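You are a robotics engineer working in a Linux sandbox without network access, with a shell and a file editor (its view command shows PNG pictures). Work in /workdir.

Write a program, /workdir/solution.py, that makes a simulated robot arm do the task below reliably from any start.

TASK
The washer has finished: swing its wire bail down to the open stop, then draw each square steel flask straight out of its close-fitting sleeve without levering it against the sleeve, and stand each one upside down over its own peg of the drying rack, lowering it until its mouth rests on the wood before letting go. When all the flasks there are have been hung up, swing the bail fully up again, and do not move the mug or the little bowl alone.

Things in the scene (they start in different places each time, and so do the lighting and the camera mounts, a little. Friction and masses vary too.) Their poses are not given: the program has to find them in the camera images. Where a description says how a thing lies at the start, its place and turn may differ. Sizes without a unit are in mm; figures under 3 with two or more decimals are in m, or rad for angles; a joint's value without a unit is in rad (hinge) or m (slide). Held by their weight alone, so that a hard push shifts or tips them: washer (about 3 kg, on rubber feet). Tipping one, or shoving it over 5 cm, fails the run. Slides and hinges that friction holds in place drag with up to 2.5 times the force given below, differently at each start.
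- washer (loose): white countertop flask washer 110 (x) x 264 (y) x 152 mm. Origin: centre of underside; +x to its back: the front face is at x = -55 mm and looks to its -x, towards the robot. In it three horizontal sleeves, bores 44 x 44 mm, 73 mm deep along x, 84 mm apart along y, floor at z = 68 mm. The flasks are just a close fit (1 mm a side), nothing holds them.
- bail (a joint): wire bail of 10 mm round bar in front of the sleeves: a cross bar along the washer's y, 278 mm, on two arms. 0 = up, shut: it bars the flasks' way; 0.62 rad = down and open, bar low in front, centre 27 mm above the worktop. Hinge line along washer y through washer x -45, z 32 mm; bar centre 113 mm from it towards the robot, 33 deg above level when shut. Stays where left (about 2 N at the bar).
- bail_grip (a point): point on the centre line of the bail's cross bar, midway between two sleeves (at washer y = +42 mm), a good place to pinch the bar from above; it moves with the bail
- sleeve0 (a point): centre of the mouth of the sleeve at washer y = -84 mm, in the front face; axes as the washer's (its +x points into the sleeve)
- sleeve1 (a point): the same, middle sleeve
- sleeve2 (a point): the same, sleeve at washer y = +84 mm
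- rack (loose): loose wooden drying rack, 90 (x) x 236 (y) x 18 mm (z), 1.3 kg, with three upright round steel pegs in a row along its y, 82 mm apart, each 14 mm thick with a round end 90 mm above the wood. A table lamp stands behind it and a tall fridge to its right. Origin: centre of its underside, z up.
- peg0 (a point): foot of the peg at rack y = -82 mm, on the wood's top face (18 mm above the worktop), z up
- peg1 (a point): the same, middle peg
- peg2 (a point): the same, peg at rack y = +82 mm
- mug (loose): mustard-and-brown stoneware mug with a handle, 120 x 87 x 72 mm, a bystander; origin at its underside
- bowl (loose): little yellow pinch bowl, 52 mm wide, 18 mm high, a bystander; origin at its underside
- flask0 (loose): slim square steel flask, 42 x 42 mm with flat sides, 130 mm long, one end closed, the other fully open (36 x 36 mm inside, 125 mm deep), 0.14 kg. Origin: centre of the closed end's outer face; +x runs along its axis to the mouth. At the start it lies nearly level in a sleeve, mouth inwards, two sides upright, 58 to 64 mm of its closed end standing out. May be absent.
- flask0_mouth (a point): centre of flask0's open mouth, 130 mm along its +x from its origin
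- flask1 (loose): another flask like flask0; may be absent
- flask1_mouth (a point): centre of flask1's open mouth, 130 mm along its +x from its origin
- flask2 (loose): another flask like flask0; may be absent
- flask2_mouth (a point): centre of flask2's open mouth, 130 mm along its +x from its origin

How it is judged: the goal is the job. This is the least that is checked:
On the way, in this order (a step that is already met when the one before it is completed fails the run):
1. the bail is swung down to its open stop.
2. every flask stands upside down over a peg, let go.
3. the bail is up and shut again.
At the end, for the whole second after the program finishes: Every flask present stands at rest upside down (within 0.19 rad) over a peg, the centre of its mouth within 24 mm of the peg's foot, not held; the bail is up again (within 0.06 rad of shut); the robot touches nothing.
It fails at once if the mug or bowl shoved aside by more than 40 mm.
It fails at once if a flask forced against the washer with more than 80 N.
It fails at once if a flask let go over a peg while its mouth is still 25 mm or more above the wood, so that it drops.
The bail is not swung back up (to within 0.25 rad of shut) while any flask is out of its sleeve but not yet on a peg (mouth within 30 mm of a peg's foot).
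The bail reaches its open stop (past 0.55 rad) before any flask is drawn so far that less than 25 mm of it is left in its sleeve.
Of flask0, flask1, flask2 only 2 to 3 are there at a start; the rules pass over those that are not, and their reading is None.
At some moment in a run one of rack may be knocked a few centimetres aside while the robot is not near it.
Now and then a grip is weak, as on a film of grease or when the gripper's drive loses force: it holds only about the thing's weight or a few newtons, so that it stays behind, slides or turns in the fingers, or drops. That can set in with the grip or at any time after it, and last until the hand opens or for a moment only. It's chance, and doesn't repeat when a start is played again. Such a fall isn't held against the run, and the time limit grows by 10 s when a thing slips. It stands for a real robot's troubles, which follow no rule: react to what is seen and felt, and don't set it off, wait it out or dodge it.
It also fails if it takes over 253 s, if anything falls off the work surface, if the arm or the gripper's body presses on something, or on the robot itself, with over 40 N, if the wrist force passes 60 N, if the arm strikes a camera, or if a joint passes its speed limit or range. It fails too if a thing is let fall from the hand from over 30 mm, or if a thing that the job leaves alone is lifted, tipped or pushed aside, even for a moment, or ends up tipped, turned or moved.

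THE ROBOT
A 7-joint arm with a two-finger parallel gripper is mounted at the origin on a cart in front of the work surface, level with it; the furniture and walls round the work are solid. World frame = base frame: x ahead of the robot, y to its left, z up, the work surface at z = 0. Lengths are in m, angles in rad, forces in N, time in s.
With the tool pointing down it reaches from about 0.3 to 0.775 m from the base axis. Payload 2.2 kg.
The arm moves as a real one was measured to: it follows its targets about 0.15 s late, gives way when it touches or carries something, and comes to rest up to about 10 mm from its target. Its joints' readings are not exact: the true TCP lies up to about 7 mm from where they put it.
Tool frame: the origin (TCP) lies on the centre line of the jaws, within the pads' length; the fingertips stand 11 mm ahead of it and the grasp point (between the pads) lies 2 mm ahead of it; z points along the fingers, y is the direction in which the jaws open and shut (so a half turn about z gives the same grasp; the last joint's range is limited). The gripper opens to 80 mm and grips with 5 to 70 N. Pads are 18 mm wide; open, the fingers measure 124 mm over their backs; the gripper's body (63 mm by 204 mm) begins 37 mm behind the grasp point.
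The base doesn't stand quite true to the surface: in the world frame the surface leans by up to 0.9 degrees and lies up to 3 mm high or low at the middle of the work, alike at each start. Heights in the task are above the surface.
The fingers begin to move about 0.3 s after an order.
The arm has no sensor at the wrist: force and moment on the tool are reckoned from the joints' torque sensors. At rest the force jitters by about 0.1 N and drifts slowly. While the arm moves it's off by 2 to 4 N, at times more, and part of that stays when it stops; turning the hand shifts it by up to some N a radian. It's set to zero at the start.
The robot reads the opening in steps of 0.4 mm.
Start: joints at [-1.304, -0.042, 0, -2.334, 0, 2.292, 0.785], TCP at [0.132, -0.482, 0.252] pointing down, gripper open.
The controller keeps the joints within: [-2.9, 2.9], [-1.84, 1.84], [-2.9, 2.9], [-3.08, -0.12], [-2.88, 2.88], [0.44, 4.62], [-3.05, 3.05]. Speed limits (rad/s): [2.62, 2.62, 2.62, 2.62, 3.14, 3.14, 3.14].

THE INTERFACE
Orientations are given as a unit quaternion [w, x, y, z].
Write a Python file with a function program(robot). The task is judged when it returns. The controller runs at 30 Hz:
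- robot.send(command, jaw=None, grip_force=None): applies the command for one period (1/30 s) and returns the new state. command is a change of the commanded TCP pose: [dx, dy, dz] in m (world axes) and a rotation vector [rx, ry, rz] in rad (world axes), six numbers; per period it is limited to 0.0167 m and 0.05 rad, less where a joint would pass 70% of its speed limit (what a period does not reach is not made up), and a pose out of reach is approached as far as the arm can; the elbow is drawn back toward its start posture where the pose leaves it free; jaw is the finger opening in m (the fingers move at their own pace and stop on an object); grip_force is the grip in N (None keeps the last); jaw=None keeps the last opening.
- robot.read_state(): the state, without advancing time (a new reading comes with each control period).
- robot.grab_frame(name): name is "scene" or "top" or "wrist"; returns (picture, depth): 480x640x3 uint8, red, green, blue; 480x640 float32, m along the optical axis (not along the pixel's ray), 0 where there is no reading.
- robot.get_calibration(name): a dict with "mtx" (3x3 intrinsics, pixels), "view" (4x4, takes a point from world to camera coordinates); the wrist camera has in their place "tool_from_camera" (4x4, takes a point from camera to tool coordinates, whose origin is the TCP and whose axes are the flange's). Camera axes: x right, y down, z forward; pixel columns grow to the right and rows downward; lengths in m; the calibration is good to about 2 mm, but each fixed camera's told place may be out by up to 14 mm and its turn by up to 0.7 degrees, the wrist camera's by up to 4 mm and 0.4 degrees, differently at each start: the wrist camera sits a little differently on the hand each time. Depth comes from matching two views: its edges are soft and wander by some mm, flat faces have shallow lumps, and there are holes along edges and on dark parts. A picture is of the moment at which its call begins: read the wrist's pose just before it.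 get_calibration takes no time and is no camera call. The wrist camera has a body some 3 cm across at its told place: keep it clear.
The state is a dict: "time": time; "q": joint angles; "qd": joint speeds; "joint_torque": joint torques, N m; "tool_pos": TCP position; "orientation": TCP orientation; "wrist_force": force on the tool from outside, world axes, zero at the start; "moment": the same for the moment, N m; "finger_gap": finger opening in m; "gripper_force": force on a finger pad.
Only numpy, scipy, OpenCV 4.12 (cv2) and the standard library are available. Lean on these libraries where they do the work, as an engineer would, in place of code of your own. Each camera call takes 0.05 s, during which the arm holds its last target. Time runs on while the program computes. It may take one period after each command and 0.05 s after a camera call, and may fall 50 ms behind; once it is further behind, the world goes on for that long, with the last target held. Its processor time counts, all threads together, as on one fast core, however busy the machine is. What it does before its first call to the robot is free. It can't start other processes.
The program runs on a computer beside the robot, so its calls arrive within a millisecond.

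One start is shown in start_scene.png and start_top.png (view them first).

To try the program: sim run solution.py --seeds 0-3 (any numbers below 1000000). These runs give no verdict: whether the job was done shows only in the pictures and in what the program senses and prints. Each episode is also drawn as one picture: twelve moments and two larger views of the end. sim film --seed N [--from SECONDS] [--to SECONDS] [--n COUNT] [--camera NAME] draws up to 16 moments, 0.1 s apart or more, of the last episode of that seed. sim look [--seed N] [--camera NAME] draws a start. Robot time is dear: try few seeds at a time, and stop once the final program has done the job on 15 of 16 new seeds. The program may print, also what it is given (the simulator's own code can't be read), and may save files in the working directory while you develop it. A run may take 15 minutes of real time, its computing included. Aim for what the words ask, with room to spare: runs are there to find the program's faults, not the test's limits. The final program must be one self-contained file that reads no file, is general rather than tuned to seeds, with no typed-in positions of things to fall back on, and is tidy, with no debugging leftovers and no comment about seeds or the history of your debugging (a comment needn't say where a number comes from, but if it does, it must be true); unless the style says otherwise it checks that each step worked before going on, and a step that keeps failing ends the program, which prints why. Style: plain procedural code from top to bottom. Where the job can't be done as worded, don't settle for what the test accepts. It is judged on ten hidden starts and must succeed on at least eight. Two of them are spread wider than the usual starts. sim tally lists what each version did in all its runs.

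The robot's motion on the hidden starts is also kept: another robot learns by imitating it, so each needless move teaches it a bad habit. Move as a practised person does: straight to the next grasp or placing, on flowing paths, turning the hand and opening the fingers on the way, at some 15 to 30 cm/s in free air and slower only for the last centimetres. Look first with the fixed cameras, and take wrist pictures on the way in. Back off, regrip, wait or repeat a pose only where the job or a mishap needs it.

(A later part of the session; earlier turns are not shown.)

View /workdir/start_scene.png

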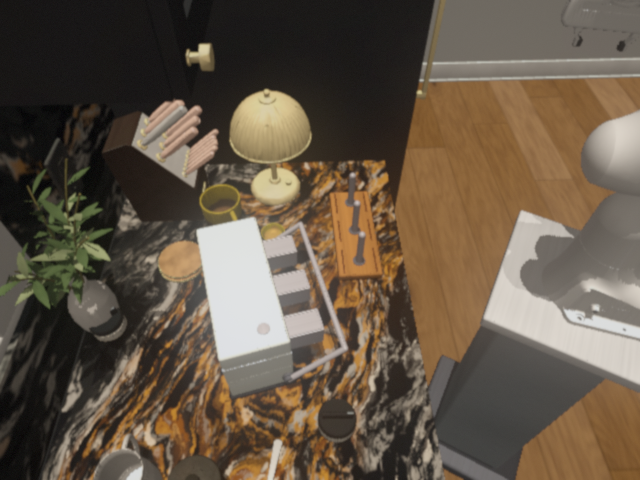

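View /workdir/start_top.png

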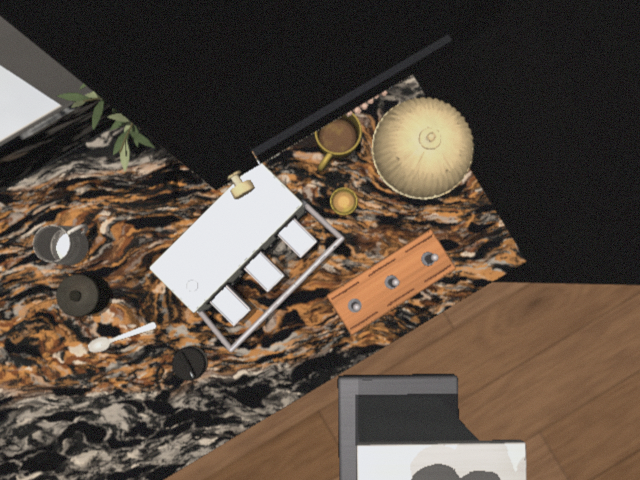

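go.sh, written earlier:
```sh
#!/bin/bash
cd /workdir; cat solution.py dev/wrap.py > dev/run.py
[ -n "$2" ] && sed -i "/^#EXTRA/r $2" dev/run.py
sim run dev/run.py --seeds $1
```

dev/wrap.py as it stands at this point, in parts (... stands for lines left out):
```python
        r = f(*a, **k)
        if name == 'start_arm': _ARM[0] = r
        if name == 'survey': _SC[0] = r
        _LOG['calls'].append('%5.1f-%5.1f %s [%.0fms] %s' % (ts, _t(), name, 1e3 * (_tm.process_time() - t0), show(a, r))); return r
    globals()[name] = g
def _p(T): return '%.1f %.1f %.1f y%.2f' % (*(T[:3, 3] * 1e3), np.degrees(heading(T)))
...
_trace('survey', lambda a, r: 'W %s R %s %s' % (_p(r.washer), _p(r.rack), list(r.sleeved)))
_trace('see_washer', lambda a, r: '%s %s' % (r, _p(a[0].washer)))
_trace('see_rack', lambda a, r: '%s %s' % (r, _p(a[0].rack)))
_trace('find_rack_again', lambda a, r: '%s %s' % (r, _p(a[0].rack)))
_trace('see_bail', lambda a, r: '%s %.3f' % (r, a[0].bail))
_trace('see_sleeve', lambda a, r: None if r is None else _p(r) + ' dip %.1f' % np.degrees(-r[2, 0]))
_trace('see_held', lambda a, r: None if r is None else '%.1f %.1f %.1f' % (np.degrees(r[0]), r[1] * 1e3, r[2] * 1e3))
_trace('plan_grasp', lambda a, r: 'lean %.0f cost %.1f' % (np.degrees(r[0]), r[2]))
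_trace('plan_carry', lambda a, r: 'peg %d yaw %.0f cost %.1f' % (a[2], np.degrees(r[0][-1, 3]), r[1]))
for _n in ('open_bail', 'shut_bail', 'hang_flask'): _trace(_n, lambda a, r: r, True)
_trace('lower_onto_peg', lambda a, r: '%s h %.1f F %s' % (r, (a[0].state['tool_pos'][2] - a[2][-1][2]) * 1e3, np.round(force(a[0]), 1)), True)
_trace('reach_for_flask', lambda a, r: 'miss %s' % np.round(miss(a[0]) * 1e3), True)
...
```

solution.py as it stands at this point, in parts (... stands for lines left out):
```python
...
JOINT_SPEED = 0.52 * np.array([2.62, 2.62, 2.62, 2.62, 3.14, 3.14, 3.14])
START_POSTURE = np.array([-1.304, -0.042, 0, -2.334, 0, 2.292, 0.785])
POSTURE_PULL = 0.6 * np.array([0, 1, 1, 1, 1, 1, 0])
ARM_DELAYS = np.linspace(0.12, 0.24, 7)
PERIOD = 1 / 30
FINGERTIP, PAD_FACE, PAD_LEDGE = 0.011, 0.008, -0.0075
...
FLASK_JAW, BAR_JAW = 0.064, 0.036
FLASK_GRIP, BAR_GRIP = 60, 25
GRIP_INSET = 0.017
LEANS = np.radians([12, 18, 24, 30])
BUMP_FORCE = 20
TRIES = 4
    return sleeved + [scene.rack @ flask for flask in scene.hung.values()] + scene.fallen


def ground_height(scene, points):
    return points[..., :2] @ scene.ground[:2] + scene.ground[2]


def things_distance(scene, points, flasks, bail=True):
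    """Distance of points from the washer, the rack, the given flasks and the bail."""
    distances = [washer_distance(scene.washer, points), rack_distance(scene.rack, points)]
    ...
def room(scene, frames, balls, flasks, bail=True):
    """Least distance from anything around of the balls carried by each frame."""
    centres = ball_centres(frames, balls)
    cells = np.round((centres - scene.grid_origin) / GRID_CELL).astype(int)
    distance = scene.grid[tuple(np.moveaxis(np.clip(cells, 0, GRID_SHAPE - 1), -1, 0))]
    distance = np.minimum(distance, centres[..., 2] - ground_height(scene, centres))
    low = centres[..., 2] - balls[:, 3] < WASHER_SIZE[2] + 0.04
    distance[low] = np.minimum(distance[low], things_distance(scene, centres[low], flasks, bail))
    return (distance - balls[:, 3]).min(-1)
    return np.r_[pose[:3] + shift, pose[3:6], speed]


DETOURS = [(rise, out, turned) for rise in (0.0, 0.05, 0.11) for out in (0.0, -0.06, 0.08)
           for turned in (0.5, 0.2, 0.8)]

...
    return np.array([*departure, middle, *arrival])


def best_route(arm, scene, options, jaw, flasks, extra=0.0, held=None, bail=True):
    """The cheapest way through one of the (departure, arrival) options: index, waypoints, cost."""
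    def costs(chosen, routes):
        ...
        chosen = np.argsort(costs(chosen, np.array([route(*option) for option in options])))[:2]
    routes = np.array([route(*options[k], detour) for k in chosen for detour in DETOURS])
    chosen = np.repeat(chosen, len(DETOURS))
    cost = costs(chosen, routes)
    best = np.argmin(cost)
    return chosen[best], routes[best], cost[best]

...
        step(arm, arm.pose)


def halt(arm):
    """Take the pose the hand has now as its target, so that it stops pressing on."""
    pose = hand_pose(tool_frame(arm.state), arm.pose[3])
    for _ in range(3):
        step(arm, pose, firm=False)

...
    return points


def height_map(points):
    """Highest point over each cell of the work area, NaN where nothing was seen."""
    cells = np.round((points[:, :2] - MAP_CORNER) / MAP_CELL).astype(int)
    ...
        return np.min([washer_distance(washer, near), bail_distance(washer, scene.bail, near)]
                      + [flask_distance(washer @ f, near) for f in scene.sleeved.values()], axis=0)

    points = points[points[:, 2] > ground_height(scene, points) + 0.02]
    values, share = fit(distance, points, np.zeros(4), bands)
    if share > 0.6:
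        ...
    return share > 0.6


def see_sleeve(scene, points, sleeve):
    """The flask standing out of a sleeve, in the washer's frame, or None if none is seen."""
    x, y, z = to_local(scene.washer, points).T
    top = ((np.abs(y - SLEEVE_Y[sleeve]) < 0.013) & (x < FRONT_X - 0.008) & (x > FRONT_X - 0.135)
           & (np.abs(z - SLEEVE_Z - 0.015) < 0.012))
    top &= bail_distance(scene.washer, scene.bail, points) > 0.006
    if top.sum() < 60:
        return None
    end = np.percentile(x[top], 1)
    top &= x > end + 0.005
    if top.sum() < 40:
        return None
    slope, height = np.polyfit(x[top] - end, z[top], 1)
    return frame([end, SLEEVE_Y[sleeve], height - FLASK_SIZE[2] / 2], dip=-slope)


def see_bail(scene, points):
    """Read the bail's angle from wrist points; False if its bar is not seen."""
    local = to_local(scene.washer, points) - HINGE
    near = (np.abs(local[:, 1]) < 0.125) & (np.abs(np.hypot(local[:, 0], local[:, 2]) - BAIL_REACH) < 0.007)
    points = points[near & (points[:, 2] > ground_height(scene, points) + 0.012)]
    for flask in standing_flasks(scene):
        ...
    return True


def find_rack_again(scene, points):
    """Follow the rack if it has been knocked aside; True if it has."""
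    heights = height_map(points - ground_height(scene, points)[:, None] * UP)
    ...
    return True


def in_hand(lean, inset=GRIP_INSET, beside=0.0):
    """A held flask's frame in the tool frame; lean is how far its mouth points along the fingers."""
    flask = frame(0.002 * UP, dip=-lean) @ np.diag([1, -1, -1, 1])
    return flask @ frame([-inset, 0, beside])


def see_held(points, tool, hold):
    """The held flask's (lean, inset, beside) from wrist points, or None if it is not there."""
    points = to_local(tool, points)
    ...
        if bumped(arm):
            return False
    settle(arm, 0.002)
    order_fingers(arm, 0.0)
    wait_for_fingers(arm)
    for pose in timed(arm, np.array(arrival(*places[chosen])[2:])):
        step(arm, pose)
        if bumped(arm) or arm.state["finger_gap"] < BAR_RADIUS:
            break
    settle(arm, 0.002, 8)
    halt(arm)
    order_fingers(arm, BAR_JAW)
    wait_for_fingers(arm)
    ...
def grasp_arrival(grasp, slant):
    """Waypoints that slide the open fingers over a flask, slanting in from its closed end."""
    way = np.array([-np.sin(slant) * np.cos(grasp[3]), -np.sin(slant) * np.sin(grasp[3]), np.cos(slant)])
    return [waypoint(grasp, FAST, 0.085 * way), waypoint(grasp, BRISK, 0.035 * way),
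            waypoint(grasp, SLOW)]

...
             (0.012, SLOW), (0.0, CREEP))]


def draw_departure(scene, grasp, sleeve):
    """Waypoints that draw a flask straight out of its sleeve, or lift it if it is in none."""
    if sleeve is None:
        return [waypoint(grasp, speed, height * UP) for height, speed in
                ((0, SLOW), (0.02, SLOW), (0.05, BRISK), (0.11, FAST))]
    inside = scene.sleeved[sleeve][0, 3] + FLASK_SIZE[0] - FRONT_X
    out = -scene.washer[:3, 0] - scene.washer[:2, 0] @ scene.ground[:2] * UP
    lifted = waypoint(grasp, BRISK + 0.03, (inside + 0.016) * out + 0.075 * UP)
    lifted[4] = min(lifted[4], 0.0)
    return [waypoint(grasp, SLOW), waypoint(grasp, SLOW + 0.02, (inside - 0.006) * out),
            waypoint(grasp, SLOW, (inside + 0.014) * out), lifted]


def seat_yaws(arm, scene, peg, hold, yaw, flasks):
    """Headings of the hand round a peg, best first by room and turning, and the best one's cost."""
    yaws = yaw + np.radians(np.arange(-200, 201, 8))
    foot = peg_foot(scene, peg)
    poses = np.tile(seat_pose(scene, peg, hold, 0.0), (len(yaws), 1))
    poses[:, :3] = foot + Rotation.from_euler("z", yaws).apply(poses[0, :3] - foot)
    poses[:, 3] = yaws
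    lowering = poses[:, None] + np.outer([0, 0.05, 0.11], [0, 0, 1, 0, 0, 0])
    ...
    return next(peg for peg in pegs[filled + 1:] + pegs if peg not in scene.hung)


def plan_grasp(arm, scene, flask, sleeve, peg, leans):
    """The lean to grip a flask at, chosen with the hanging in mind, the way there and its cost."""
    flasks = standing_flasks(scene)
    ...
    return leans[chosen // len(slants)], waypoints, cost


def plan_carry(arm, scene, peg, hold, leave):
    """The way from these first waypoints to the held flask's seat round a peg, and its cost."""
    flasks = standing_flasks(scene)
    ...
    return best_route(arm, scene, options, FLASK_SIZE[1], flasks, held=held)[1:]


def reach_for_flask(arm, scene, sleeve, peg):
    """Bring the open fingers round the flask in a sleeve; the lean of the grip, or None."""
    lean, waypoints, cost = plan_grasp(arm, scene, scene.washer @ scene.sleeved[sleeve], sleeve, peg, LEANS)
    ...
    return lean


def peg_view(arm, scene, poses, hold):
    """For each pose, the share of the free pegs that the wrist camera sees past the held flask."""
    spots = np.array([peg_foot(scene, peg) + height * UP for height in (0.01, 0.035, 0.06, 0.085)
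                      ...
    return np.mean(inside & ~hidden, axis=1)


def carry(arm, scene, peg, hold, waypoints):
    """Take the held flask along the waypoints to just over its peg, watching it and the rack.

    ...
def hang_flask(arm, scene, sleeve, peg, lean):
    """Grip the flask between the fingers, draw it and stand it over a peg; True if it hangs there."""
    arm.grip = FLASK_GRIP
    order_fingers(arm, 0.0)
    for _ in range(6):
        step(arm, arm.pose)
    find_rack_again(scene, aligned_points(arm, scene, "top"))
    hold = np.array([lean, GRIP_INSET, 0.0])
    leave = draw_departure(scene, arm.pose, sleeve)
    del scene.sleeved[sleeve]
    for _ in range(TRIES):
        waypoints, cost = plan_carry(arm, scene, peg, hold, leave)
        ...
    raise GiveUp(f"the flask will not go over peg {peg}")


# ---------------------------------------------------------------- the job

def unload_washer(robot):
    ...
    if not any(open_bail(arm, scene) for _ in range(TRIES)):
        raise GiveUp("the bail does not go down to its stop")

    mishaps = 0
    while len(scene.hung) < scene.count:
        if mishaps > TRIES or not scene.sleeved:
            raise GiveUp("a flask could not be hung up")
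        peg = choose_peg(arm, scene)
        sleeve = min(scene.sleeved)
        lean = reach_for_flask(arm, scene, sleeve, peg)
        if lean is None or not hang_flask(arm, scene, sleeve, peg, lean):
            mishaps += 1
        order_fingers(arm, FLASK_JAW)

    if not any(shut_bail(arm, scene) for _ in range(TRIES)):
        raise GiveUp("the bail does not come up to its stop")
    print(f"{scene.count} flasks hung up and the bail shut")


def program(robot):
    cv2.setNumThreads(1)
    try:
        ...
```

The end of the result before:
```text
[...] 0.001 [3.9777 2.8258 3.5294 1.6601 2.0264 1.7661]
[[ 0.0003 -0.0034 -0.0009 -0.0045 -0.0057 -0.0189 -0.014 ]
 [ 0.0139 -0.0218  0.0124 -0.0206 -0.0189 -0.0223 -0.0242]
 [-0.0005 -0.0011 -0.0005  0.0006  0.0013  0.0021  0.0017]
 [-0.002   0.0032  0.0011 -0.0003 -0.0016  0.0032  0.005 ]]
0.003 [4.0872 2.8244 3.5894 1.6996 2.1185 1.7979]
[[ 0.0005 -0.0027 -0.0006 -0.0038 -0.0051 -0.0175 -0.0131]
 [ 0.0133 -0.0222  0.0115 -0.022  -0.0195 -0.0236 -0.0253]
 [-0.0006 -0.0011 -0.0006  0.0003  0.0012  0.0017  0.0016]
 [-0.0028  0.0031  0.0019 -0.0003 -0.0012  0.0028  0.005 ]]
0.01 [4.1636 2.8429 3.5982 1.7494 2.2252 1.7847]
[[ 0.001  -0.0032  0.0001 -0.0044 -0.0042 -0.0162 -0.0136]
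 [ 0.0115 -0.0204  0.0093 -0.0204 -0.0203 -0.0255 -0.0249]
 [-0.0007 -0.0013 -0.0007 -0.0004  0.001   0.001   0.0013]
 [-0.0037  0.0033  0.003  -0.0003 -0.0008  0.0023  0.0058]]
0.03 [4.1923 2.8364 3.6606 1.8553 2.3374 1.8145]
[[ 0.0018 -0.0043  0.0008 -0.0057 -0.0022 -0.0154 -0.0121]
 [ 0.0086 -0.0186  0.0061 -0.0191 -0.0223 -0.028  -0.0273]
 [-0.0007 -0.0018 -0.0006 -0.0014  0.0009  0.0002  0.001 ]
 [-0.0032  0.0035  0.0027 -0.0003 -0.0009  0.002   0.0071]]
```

```bash
cd /workdir; python3 - <<'E'
s=open('solution.py').read()
def rep(a,b,n=1):
    global s
    assert s.count(a)>=1,a
    s=s.replace(a,b)
def between(a,b,new):
    global s
    i=s.index(a); j=s.index(b,i) if b else len(s); s=s[:i]+new+s[j:]

rep('''    cells = np.round((centres - scene.grid_origin) / GRID_CELL).astype(int)
    distance = scene.grid[tuple(np.moveaxis(np.clip(cells, 0, GRID_SHAPE - 1), -1, 0))]
    distance = np.minimum(distance, centres[..., 2] - ground_height(scene, centres))
''','''    distance = np.minimum(clutter_distance(scene, centres), height_above_ground(scene, centres))
''')
rep('''def things_distance(''','''def height_above_ground(scene, points):
    return points[..., 2] - ground_height(scene, points)


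def clutter_distance(scene, points):
    """Distance of points from the furniture and the bystanders."""
    cells = np.round((points - scene.grid_origin) / GRID_CELL).astype(int)
    return scene.grid[tuple(np.moveaxis(np.clip(cells, 0, GRID_SHAPE - 1), -1, 0))]


def things_distance(''')
rep("points[:, 2] > ground_height(scene, points) + ","height_above_ground(scene, points) > ")
between("DETOURS = [","def best_route",'''DETOURS = [(rise, out, turned) for rise in (0.0, -1.0, 0.05, 0.11) for out in (0.0, -0.06, 0.08)
           for turned in (0.5, 0.25, 0.75)]


def route(departure, arrival, detour=DETOURS[0]):
    """Join two lists of waypoints by one that is raised, moved outward and partly turned."""
    rise, out, turned = detour
    first, last = departure[-1], arrival[0]
    middle = (first + last) / 2
    middle[:2] *= 1 + out / np.hypot(*middle[:2])
    middle[2] = max(middle[2], max(first[2], last[2]) + rise)
    middle[3] = first[3] + turned * (last[3] - first[3])
    middle[6] = FAST
    return np.array([*departure, middle, *arrival])


''')
rep('''    cost = costs(chosen, routes)
    best''','''    length = np.linalg.norm(np.diff(routes[..., :3], axis=1), axis=2).sum(1)
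    cost = costs(chosen, routes) + 3 * length
    best''')
rep('''def halt(arm):
    """Take the pose the hand has now as its target, so that it stops pressing on."""
    pose = hand_pose(tool_frame(arm.state), arm.pose[3])
''','''def halt(arm, press=0.0):
    """Take the pose the hand has now, or one just below, as its target."""
    pose = hand_pose(tool_frame(arm.state), arm.pose[3])
    pose[2] -= press
''')
between("def see_sleeve","def see_bail",'''def see_sleeve(scene, points, sleeve):
    """The flask standing out of a sleeve, in the washer's frame, or None if none is seen."""
    x, y, z = to_local(scene.washer, points).T
    out, above = FRONT_X - x, z - SLEEVE_Z - FLASK_SIZE[2] / 2
    top = ((np.abs(y - SLEEVE_Y[sleeve]) < 0.013) & (out > 0.008) & (out < FLASK_SIZE[0])
           & (above < 0.006) & (above > -0.006 - 0.2 * out))
    if top.sum() < 60:
        return None
    end = np.percentile(out[top], 99)
    top &= out < end - 0.005
    if top.sum() < 40:
        return None
    slope, lip = np.polyfit(out[top], above[top], 1)
    if abs(lip) > 0.005 or np.std(above[top] - slope * out[top]) > 0.002:
        return None
    return frame([FRONT_X - end, SLEEVE_Y[sleeve], SLEEVE_Z + lip + slope * end], dip=slope)


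''')
between("def find_rack_again","def in_hand",'''def check_rack(scene, points):
    """Follow the rack if it has been knocked aside, and forget flasks that are not on their pegs."""
    heights = height_map(points - ground_height(scene, points)[:, None] * UP)
    cells = MAP_CORNER + MAP_CELL * np.moveaxis(np.indices(MAP_SHAPE), 0, -1)
    near = np.linalg.norm(cells - scene.rack[:2, 3], axis=-1) < 0.23
    yaws = heading(scene.rack) + np.radians(np.arange(-24, 25, 8))
    place, score = match_rectangle(rack_votes(heights) * near, RACK_SIZE, yaws)
    if score < 0.3:
        return
    rack = frame([*place[:2], scene.rack[2, 3]], place[2])
    ends = [[0, PEG_Y[0], 0], [0, PEG_Y[2], 0]]
    moved = np.linalg.norm(to_world(rack, ends) - to_world(scene.rack, ends), axis=1).max()
    if moved > 0.012:
        print(f"the rack is {moved * 1000:.0f} mm from where it was")
        scene.rack = rack
    for peg in list(scene.hung):
        around = heights[np.linalg.norm(cells - peg_foot(scene, peg)[:2], axis=-1) < 0.024]
        if np.mean(around < RACK_SIZE[2] + 0.015) > 0.4 and not np.any(around > FLASK_SIZE[0]):
            print(f"the flask is not on peg {peg}")
            del scene.hung[peg]


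def spot_fallen_flask(arm, scene, points):
    """Rough frame of a flask that lies or stands where nothing should be, or None."""
    points = points[~on_robot(arm, points)]
    strange = ((height_above_ground(scene, points) > 0.028) & (clutter_distance(scene, points) > 0.01)
               & (things_distance(scene, points, standing_flasks(scene)) > 0.012))
    points = points - ground_height(scene, points)[:, None] * UP
    heights, floor = height_map(points[strange]), height_map(points) < 0.025
    yaws = np.radians(np.arange(-90, 90, 10))
    place, score = match_rectangle(1.0 * (heights > FLASK_SIZE[0] - 0.01) - floor, FLASK_SIZE[1:], yaws[:9])
    upright = score > 0.35
    if not upright:
        place, score = match_rectangle(1.0 * np.isfinite(heights) - floor, FLASK_SIZE, yaws)
    cells = MAP_CORNER + MAP_CELL * np.argwhere(np.isfinite(heights))
    along, across = ((cells - place[:2]) @ Rotation.from_euler("z", place[2]).as_matrix()[:2, :2]).T
    top = (np.abs(along) < (0.015 if upright else 0.05)) & (np.abs(across) < 0.015)
    if score < 0.3 or top.sum() < 10:
        return None
    slope, height = np.polyfit(along[top], heights[np.isfinite(heights)][top], 1)
    height += ground_height(scene, place)
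    if upright:
        return frame([*place[:2], height], place[2], np.pi / 2)
    centre = frame([*place[:2], height - FLASK_SIZE[2] / 2 * np.hypot(1, slope)], place[2], -np.arctan(slope))
    return centre @ frame(FLASK_SIZE * [-0.5, 0, 0])


def see_fallen_flask(scene, points, flask):
    """Refine a fallen flask's frame from wrist points; None if they do not show it."""
    def moved(values):
        middle = frame(FLASK_SIZE * [0.5, 0, 0])
        return displaced(flask @ middle, values / [1, 1, 1, 0.04, 0.04, 0.04]) @ np.linalg.inv(middle)

    points = points[flask_distance(flask, points) < 0.025]
    points = points[height_above_ground(scene, points) > 0.006]
    points = points[things_distance(scene, points, other_flasks(scene, flask)) > 0.005]
    values, share = fit(lambda v, near: flask_distance(moved(v), near), points, np.zeros(6),
                        (0.025, 0.01, 0.005, 0.003))
    return moved(values) if share > 0.6 else None


def mouth_first(flask, points, eye):
    """The flask's frame with its x axis towards the open end, or None if no end is in view."""
    for trial in (flask, flask @ frame(FLASK_SIZE * [1, 0, 0], np.pi)):
        origin, rays = to_local(trial, eye), (points - eye) @ trial[:3, :3]
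        if origin[0] > -0.2 * np.linalg.norm(origin):
            continue
        rays = rays[rays[:, 0] > 0.001]
        share = -origin[0] / rays[:, 0]
        through = np.abs(origin + share[:, None] * rays).max(1) < 0.014
        beyond = ((1 - share) * np.linalg.norm(rays, axis=1))[through]
        if np.sum(beyond > -0.008) > 20:
            is_open = np.median(beyond[beyond > -0.008]) > 0.009
            return trial @ frame(FLASK_SIZE * [1, 0, 0], np.pi) if is_open else trial
    return None


''')
rep('''def ground_height(''','''def other_flasks(scene, flask):
    return [other for other in standing_flasks(scene) if not np.allclose(other, flask)]


def ground_height(''')
rep('''def see_held(''','''def hold_of(flask, tool):
    """The (lean, inset, beside) with which a hand at this tool frame holds the flask."""
    axis = flask[:3, 0] @ tool[:3, :3]
    inset, _, beside = to_local(flask, to_world(tool, 0.002 * UP))
    return np.array([np.arctan2(axis[2], axis[0]), inset, -beside])


def see_held(''')

between("def draw_departure","def seat_yaws",'''def draw_departure(scene, grasp, sleeve):
    """Waypoints that draw a flask straight out of its sleeve, or lift it if it is in none."""
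    if sleeve is None:
        return [waypoint(grasp, speed, height * UP) for height, speed in
                ((0, SLOW), (0.02, SLOW), (0.06, BRISK), (0.13, FAST))]
    flask = scene.sleeved[sleeve]
    inside = flask[0, 3] + FLASK_SIZE[0] - FRONT_X
    rise = scene.washer[:2, 0] @ scene.ground[:2]
    out = -scene.washer[:3, 0] - rise * UP
    droop = flask[2, 0] - rise
    level = waypoint(grasp, SLOW, droop * (FLASK_SIZE[0] - inside - GRIP_INSET) * UP)
    level[4] -= droop
    lifted = waypoint(level, BRISK + 0.03, (inside + 0.018) * out + 0.075 * UP)
    lifted[4] = 0.0
    return [waypoint(grasp, SLOW), waypoint(level, SLOW + 0.02, (inside - 0.002) * out),
            waypoint(level, SLOW, (inside + 0.016) * out), lifted]


''')
between("def plan_grasp","def plan_carry",'''def grips_on(flask, sleeve):
    """The (lean, pose) pairs in which the hand could take a flask from above by its closed end."""
    radial = np.arctan2(flask[1, 3], flask[0, 3])
    if sleeve is not None:
        return [(lean, grasp_pose(flask, lean, radial)) for lean in LEANS]
    grips = []
    for quarter in range(4):
        rolled = displaced(flask, np.r_[0, 0, 0, flask[:3, 0] * quarter * np.pi / 2])
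        for lean in np.radians([6, 18, 30, 45, 60, 75, 90]):
            pose = grasp_pose(rolled, lean, radial + np.pi / 4)
            if abs(pose[4]) < 0.85 and abs(pose[5]) < 0.8:
                grips.append((lean, pose))
    return grips


def plan_grasp(arm, scene, flask, sleeve, peg):
    """The grip for a flask, chosen with the hanging in mind: its lean, the way there, the cost."""
    flasks, others = standing_flasks(scene), other_flasks(scene, flask)
    grips = grips_on(flask, sleeve)
    if not grips:
        return None, None, np.inf
    leave = departure(arm)
    routes = np.array([route(leave, grasp_arrival(grasp, 0.5)) for _, grasp in grips])
    joints = predict(arm.state["q"], spline(routes, 8))[0][:, -1]
    which, carries = [], []
    for k, (lean, grasp) in enumerate(grips):
        for yaw in seat_yaws(arm, scene, peg, (lean,), grasp[3], others)[0][:4]:
            which.append(k)
            carries.append(route(draw_departure(scene, grasp, sleeve),
                                 seat_arrival(seat_pose(scene, peg, (lean,), yaw))))
    held = np.array([in_hand(grips[k][0]) for k in which])
    later = route_costs(arm, scene, joints[which], np.array(carries), FLASK_SIZE[1], others, held)
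    slants = (0.2, 0.8)
    later = np.repeat(np.minimum(later.reshape(len(grips), -1).min(1), 50), len(slants))
    options = [(leave, grasp_arrival(grasp, slant)) for _, grasp in grips for slant in slants]
    chosen, waypoints, cost = best_route(arm, scene, options, FLASK_JAW, flasks, later)
    return grips[chosen // len(slants)][0], waypoints, cost


''')
between("def reach_for_flask","def peg_view",'''def flask_at(scene, sleeve):
    """The frame of the flask in a sleeve, or of the first fallen one if sleeve is None."""
    return scene.fallen[0] if sleeve is None else scene.washer @ scene.sleeved[sleeve]


def look_at_flask(arm, scene, sleeve):
    """Update a flask's place from a wrist picture, or forget it and return False if it is gone."""
    points = wrist_points(arm)[0]
    if sleeve is None:
        flask = see_fallen_flask(scene, points, scene.fallen[0])
        scene.fallen[:1] = [] if flask is None else [flask]
        return flask is not None
    see_washer(scene, points)
    scene.sleeved[sleeve] = see_sleeve(scene, points, sleeve)
    if scene.sleeved[sleeve] is None:
        del scene.sleeved[sleeve]
    return sleeve in scene.sleeved


def reach_for_flask(arm, scene, sleeve, peg):
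    """Bring the open fingers round a flask; the flask's frame, turned to suit the hand, or None."""
    flask = flask_at(scene, sleeve)
    lean, inset, beside = hold_of(flask, tool_frame(arm.state))
    grasp = grasp_pose(flask, lean, arm.pose[3])
    in_line = sleeve is not None and abs(beside) < 0.015 and abs(grasp[3] - arm.pose[3]) < 0.1
    if in_line and np.linalg.norm(grasp[:3] - arm.pose[:3]) < 0.06:
        waypoints = np.linspace(waypoint(arm.pose, BRISK), waypoint(grasp, SLOW), 3)
    else:
        lean, waypoints, cost = plan_grasp(arm, scene, flask, sleeve, peg)
        if cost > 100:
            raise GiveUp("there is no room for the hand to take the next flask")
    wait_for_fingers(arm)
    poses = timed(arm, waypoints)
    planned = np.linalg.inv(flask) @ hand_frames(poses[-1])
    far = np.flatnonzero(np.linalg.norm(poses[:, :3] - poses[-1, :3], axis=1) > 0.04)
    shift = wanted = np.zeros(7)
    for k, pose in enumerate(poses):
        shift = eased(shift, wanted)
        step(arm, pose + shift)
        if len(far) and k == far[-1]:
            if not look_at_flask(arm, scene, sleeve):
                halt(arm)
                return None
            flask = flask_at(scene, sleeve)
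            grasp = (hand_pose(flask @ planned, pose[3]) if sleeve is None
                     else grasp_pose(flask, lean, pose[3]))
            wanted = np.r_[grasp - poses[-1, :6], 0]
        if bumped(arm):
            return None
    arm.pose = (poses[-1] + wanted)[:6]
    settle(arm, 0.005)
    return hand_frames(arm.pose) @ in_hand(lean)


''')
between("def carry(","# ---------------------------------------------------------------- the job",'''def carry(arm, scene, peg, hold, waypoints, inside, trusting):
    """Take the held flask along the waypoints to just over its peg, watching it and the rack.

    It starts with this length inside a sleeve.  Unless trusting, the rack has to be seen on the
    way.  Returns the hold as last seen (None if the flask is lost or must be gripped again) and
    the poses that lower it (None if a new plan is needed)."""
    poses = timed(arm, waypoints)
    seat = poses[-1, :6]
    over_peg = np.flatnonzero(poses[:, 2] > seat[2] + PEG_HEIGHT + 0.008)[-1]
    view = peg_view(arm, scene, poses[:max(over_peg - 18, 1)], hold)
    good = np.flatnonzero(view >= 0.75 * view.max()) + 6
    rack_looks = {good[len(good) // 3], good[-1]}
    lifted = np.argmax(poses[:, 2] > poses[0, 2] + 0.035) + 3
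    shift = wanted = np.zeros(7)
    for k, pose in enumerate(poses[:over_peg]):
        shift = eased(shift, wanted)
        step(arm, pose + shift)
        still_inside = inside - np.linalg.norm(pose[:3] - poses[0, :3]) > 0.025
        weak = arm.state["gripper_force"] < FLASK_GRIP / 3
        if arm.state["finger_gap"] < FLASK_SIZE[1] - 0.008 or (weak and still_inside):
            print("the grip on the flask has failed")
            halt(arm)
            return None, None
        if bumped(arm):
            return None if still_inside else hold, None
        if k not in rack_looks | {lifted, over_peg - 6}:
            continue
        points, tool = wrist_points(arm)
        seen = see_held(points, tool, hold)
        hold = hold if seen is None else seen
        if k in rack_looks:
            trusting |= see_rack(scene, points[flask_distance(tool @ in_hand(*hold), points) > 0.015])
        wanted = np.r_[seat_pose(scene, peg, hold, seat[3]) - seat, 0]
        if np.linalg.norm(wanted[:3]) > 0.02 or abs(wanted[4]) > 0.1 or (k == good[-1] and not trusting):
            print("the flask or the rack is not as planned; planning afresh")
            halt(arm)
            if not trusting:
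                check_rack(scene, all_points(arm, scene))
            return hold, None
    return hold, poses[over_peg:] + wanted


def lower_onto_peg(arm, scene, poses):
    """Go down the poses until the flask bears on something; True if that is the wood."""
    seat = poses[-1]
    pushes = []
    further = seat - np.outer(np.arange(1, 16) * CREEP * PERIOD, [0, 0, 1, 0, 0, 0, 0])
    for pose in np.r_[poses[:-5], further]:
        step(arm, pose, firm=pose[2] > seat[2] + 0.01)
        pushes.append(force(arm)[2])
        height = arm.state["tool_pos"][2] - seat[2]
        if len(pushes) > 8 and pushes[-1] - np.median(pushes[-20:-4]) > (4 if height < 0.02 else 8):
            break
    halt(arm, press=0.003)
    return height < 0.02


def hang_flask(arm, scene, sleeve, peg, flask):
    """Grip the flask between the fingers, draw it and stand it over a peg; True if it hangs there."""
    arm.grip = FLASK_GRIP
    order_fingers(arm, 0.0)
    for _ in range(7):
        step(arm, arm.pose)
    check_rack(scene, aligned_points(arm, scene, "top"))
    grasp = hand_pose(tool_frame(arm.state), arm.pose[3])
    hold = hold_of(flask, tool_frame(arm.state))
    leave = draw_departure(scene, grasp, sleeve)
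    if sleeve is None:
        inside = 0.0
        del scene.fallen[0]
    else:
        inside = scene.sleeved.pop(sleeve)[0, 3] + FLASK_SIZE[0] - FRONT_X
    for attempt in range(TRIES):
        waypoints, cost = plan_carry(arm, scene, peg, hold, leave)
        if cost > 100:
            raise GiveUp(f"there is no room to hang a flask on peg {peg}")
        wait_for_fingers(arm)
        hold, lowering = carry(arm, scene, peg, hold, waypoints, inside, trusting=attempt > 0)
        if hold is None:
            return False
        if lowering is not None and lower_onto_peg(arm, scene, lowering):
            scene.hung[peg] = np.linalg.inv(scene.rack) @ tool_frame(arm.state) @ in_hand(*hold)
            return arm.state["finger_gap"] > FLASK_SIZE[1] - 0.008 or scene.hung.pop(peg) is None
        inside = 0.0
        rise = np.clip(waypoints[-1, 2] + PEG_HEIGHT + 0.02 - arm.pose[2], 0.005, 0.1)
        leave = departure(arm, rise, back=0.0)
        if lowering is not None:
            print("the flask met something on its way down; looking again")
            backward = hand_frames(arm.pose)[:3, 2] * [-0.07, -0.07, 0]
            leave.append(waypoint(leave[-1], FAST, backward + 0.02 * UP))
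            leave[-1][4] = max(leave[-1][4], -0.3)
    raise GiveUp(f"the flask will not go over peg {peg}")


def move_to(arm, scene, poses):
    """Move the empty hand to whichever of the poses is easiest to reach."""
    options = [(departure(arm), [waypoint(pose, FAST, 0.01 * UP), waypoint(pose, FAST)]) for pose in poses]
    waypoints, cost = best_route(arm, scene, options, FLASK_JAW, standing_flasks(scene))[1:]
    if cost > 100:
        raise GiveUp("there is no room to go and look for the fallen flask")
    for pose in timed(arm, waypoints):
        step(arm, pose)
        if bumped(arm):
            return
    settle(arm, 0.01)


def viewpoints(arm, flask):
    """Hand poses from which the wrist camera sees a fallen flask and into one of its ends."""
    middle = to_world(flask, FLASK_SIZE * [0.5, 0, 0])
    radial = np.arctan2(middle[1], middle[0])
    poses = []
    for side in (-1, 1):
        away = side * flask[:3, 0] * [1, 1, 0]
        eye = middle + 0.16 * away + 0.24 * UP
        sight = -0.4 * away - UP
        sight /= np.linalg.norm(sight)
        for yaw in radial + np.radians([-45, 0, 45, 90, 135]):
            down = np.cross(sight, [np.sin(yaw), -np.cos(yaw), 0])
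            down /= np.linalg.norm(down)
            camera = np.r_[np.c_[np.cross(down, sight), down, sight, eye], [[0, 0, 0, 1]]]
            poses.append(hand_pose(camera @ np.linalg.inv(arm.camera), yaw))
    return poses


def find_lost_flask(arm, scene):
    """Find the flask that fell and note it as fallen, or as hung if it landed over a peg."""
    points = all_points(arm, scene)
    check_rack(scene, points)
    flask = spot_fallen_flask(arm, scene, points)
    if flask is None:
        bearings = np.arctan2(arm.pose[1], arm.pose[0]) + np.array([-0.7, 0.7])
        move_to(arm, scene, [np.array([0.33 * np.cos(b), 0.33 * np.sin(b), 0.32, b, 0, 0]) for b in bearings])
        flask = spot_fallen_flask(arm, scene, all_points(arm, scene))
    if flask is None:
        raise GiveUp("a flask fell and is nowhere to be seen")
    scene.fallen.append(flask)
    move_to(arm, scene, viewpoints(arm, flask))
    points, tool = wrist_points(arm, 3)
    flask = see_fallen_flask(scene, points, flask)
    scene.fallen.pop()
    if flask is not None:
        flask = mouth_first(flask, points, (tool @ arm.camera)[:3, 3])
    if flask is None:
        return
    mouth = to_world(flask, FLASK_SIZE * [1, 0, 0])
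    for peg in range(len(PEG_Y)):
        if flask[2, 0] < -0.98 and np.linalg.norm(mouth - peg_foot(scene, peg)) < 0.022:
            scene.hung[peg] = np.linalg.inv(scene.rack) @ flask
            return
    scene.fallen.append(flask)


def fetch_next_flask(arm, scene):
    """One try at taking a flask to the rack; True if it hangs there."""
    if len(standing_flasks(scene)) < scene.count:
        find_lost_flask(arm, scene)
    if len(standing_flasks(scene)) < scene.count or len(scene.hung) == scene.count:
        return False
    peg = choose_peg(arm, scene)
    sleeve = None if scene.fallen else min(scene.sleeved)
    flask = reach_for_flask(arm, scene, sleeve, peg)
    if flask is None:
        return False
    hung = hang_flask(arm, scene, sleeve, peg, flask)
    order_fingers(arm, FLASK_JAW)
    if not hung:
        wait_for_fingers(arm)
        flask = None if sleeve is None else see_sleeve(scene, wrist_points(arm)[0], sleeve)
        if flask is not None:
            scene.sleeved[sleeve] = flask
    return hung


''')
between("    mishaps = 0\n","def program",'''    mishaps = 0
    while mishaps < 2 * TRIES:
        if len(scene.hung) < scene.count:
            mishaps += not fetch_next_flask(arm, scene)
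        elif shut_bail(arm, scene):
            print(f"{scene.count} flasks hung up and the bail shut")
            return
        else:
            mishaps += 1
    raise GiveUp(f"too many failed tries, with {len(scene.hung)} of {scene.count} flasks hung up"
                 f" and the bail at {scene.bail:.2f} rad")


''')
rep('''def height_map(''','''def all_points(arm, scene):
    return np.r_[aligned_points(arm, scene, "top"), aligned_points(arm, scene, "scene"),
                 wrist_points(arm)[0]]


def height_map(''')
rep('''    order_fingers(arm, 0.0)
    wait_for_fingers(arm)
    for pose in timed(arm, np.array(arrival''','''    order_fingers(arm, 0.0)
    check_rack(scene, aligned_points(arm, scene, "top"))
    if len(scene.hung) < scene.count:
        order_fingers(arm, FLASK_JAW)
        wait_for_fingers(arm)
        return False
    wait_for_fingers(arm)
    for pose in timed(arm, np.array(arrival''')
rep("LEANS = np.radians([12, 18, 24, 30])","LEANS = np.radians([10, 15, 20, 25])")
rep("waypoint(grasp, FAST, 0.085 * way)","waypoint(grasp, FAST, 0.075 * way)")
rep("ARM_DELAYS = np.linspace(0.12, 0.24, 7)","ARM_DELAYS = np.linspace(0.13, 0.25, 7)")
open('solution.py','w').write(s)

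w=open('dev/wrap.py').read()
w=w.replace("'find_rack_again'","'check_rack'").replace("'hang_flask'):","'hang_flask', 'find_lost_flask', 'move_to'):")
w=w.replace("#EXTRA","""for _n in ('spot_fallen_flask', 'see_fallen_flask', 'mouth_first'): _trace(_n, lambda a, r: None if r is None else _p(r) + ' axis %s' % np.round(r[:3, 0], 2))
_trace('hold_of', lambda a, r: '%.1f %.1f %.1f' % (np.degrees(r[0]), r[1] * 1e3, r[2] * 1e3))
_W0 = _tm.time()
#EXTRA""")
w=w.replace("'%5.1f-%5.1f %s [%.0fms] %s' % (ts, _t(), name,","'%5.1f-%5.1f w%3.0f %s [%.0fms] %s' % (ts, _t(), _tm.time() - _W0, name,")
open('dev/wrap.py','w').write(w)
E
python3 -c "
import solution as S,numpy as np
T=S.hand_frames(np.array([.4,.1,.2,.5,.2,.1])); print(S.hold_of(T@S.in_hand(.4,.02,.003),T))"
time dev/go.sh 0-3; cat data/run1.txt
```

```text
[0.4   0.02  0.003]
seed 0: ran (33.1 s, 1.07 s of it while the program computed)
  peaks (forces smoothed over 0.04 s; joint_speed as a share of its limit): {'wrist_N': 16.91, 'joint_speed': 0.58}
  printed:
    the hand met something; stopping
    Gave up: there is no room to pinch the bail.
    log 4
seed 1: ran (14.83 s, 0.7 s of it while the program computed)
  peaks (forces smoothed over 0.04 s; joint_speed as a share of its limit): {'wrist_N': 16.11, 'joint_speed': 0.54}
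  printed:
    the flask met something on its way down; looking again
    Gave up: there is no room to hang a flask on peg 1.
    log 1
seed 2: ran (24.0 s, 0.83 s of it while the program computed)
  peaks (forces smoothed over 0.04 s; joint_speed as a share of its limit): {'wrist_N': 14.83, 'joint_speed': 0.52}
  printed:
    Gave up: there is no room to pinch the bail.
    log 2
seed 3: ran (35.64 s, 1.04 s of it while the program computed)
  peaks (forces smoothed over 0.04 s; joint_speed as a share of its limit): {'wrist_N': 15.3, 'joint_speed': 0.55}
  printed:
    Gave up: there is no room to pinch the bail.
    log 3
seed 0 drawn, picture: /workdir/pics/film_18_0.png
seed 1 drawn, picture: /workdir/pics/film_18_1.png
seed 2 drawn, picture: /workdir/pics/film_18_2.png
seed 3 drawn, picture: /workdir/pics/film_18_3.png
4 run
  0.0-  0.0 w  2 start_arm [3ms] 
  0.0-  0.0 w 10 survey [1216ms] W 497.8 347.1 0.0 y26.80 R 501.0 44.6 0.0 y16.39 [0, 2]
  3.7-  3.7 w 20 see_washer [43ms] True 501.0 342.7 0.8 y27.80
  4.0-  4.0 w 23 see_washer [35ms] True 501.1 341.5 0.6 y27.35
  5.9-  5.9 w 29 see_bail [32ms] True 0.630
  0.0-  5.9 w 29 open_bail [1087ms] True
  5.9-  5.9 w 29 hold_of [0ms] 5.6 -44.9 51.3
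  5.9-  5.9 w 29 plan_grasp [513ms] lean 15 cost 10.6
  7.1-  7.1 w 34 see_washer [40ms] True 501.5 341.8 0.9 y27.18
  7.1-  7.1 w 34 see_sleeve [0ms] -118.1 -84.0 86.9 y0.00 dip -3.1
  5.9-  7.7 w 35 reach_for_flask [768ms] miss [  0.   0.   5.   2.  -8. -10.]
  8.0-  8.0 w 37 check_rack [80ms] None 504.2 40.2 2.1 y16.39
  8.0-  8.0 w 37 hold_of [0ms] 15.0 19.9 3.9
  8.0-  8.0 w 38 plan_carry [390ms] peg 1 yaw -157 cost 7.7
 10.0- 10.0 w 46 see_held [16ms] 15.3 19.9 3.5
 10.3- 10.3 w 48 see_held [16ms] 15.3 19.9 3.4
 10.3- 10.3 w 48 see_rack [20ms] True 506.1 44.2 1.8 y19.34
 10.5- 10.5 w 49 see_held [15ms] 15.3 19.9 3.4
 10.5- 10.5 w 49 see_rack [28ms] True 507.4 44.7 1.4 y22.22
 12.8- 12.8 w 55 see_held [16ms] 15.2 19.9 3.5
  8.3- 13.1 w 56 carry [611ms] miss [ 13.  -5. -19.   6. -27. -69.]
 13.1- 13.5 w 56 lower_onto_peg [25ms] False h 87.3 F [-8.4  6.2  6.8]
 13.5- 13.5 w 57 plan_carry [255ms] peg 1 yaw -126 cost 117.8

real	2m30.028s
user	0m0.080s
sys	0m0.019s
```

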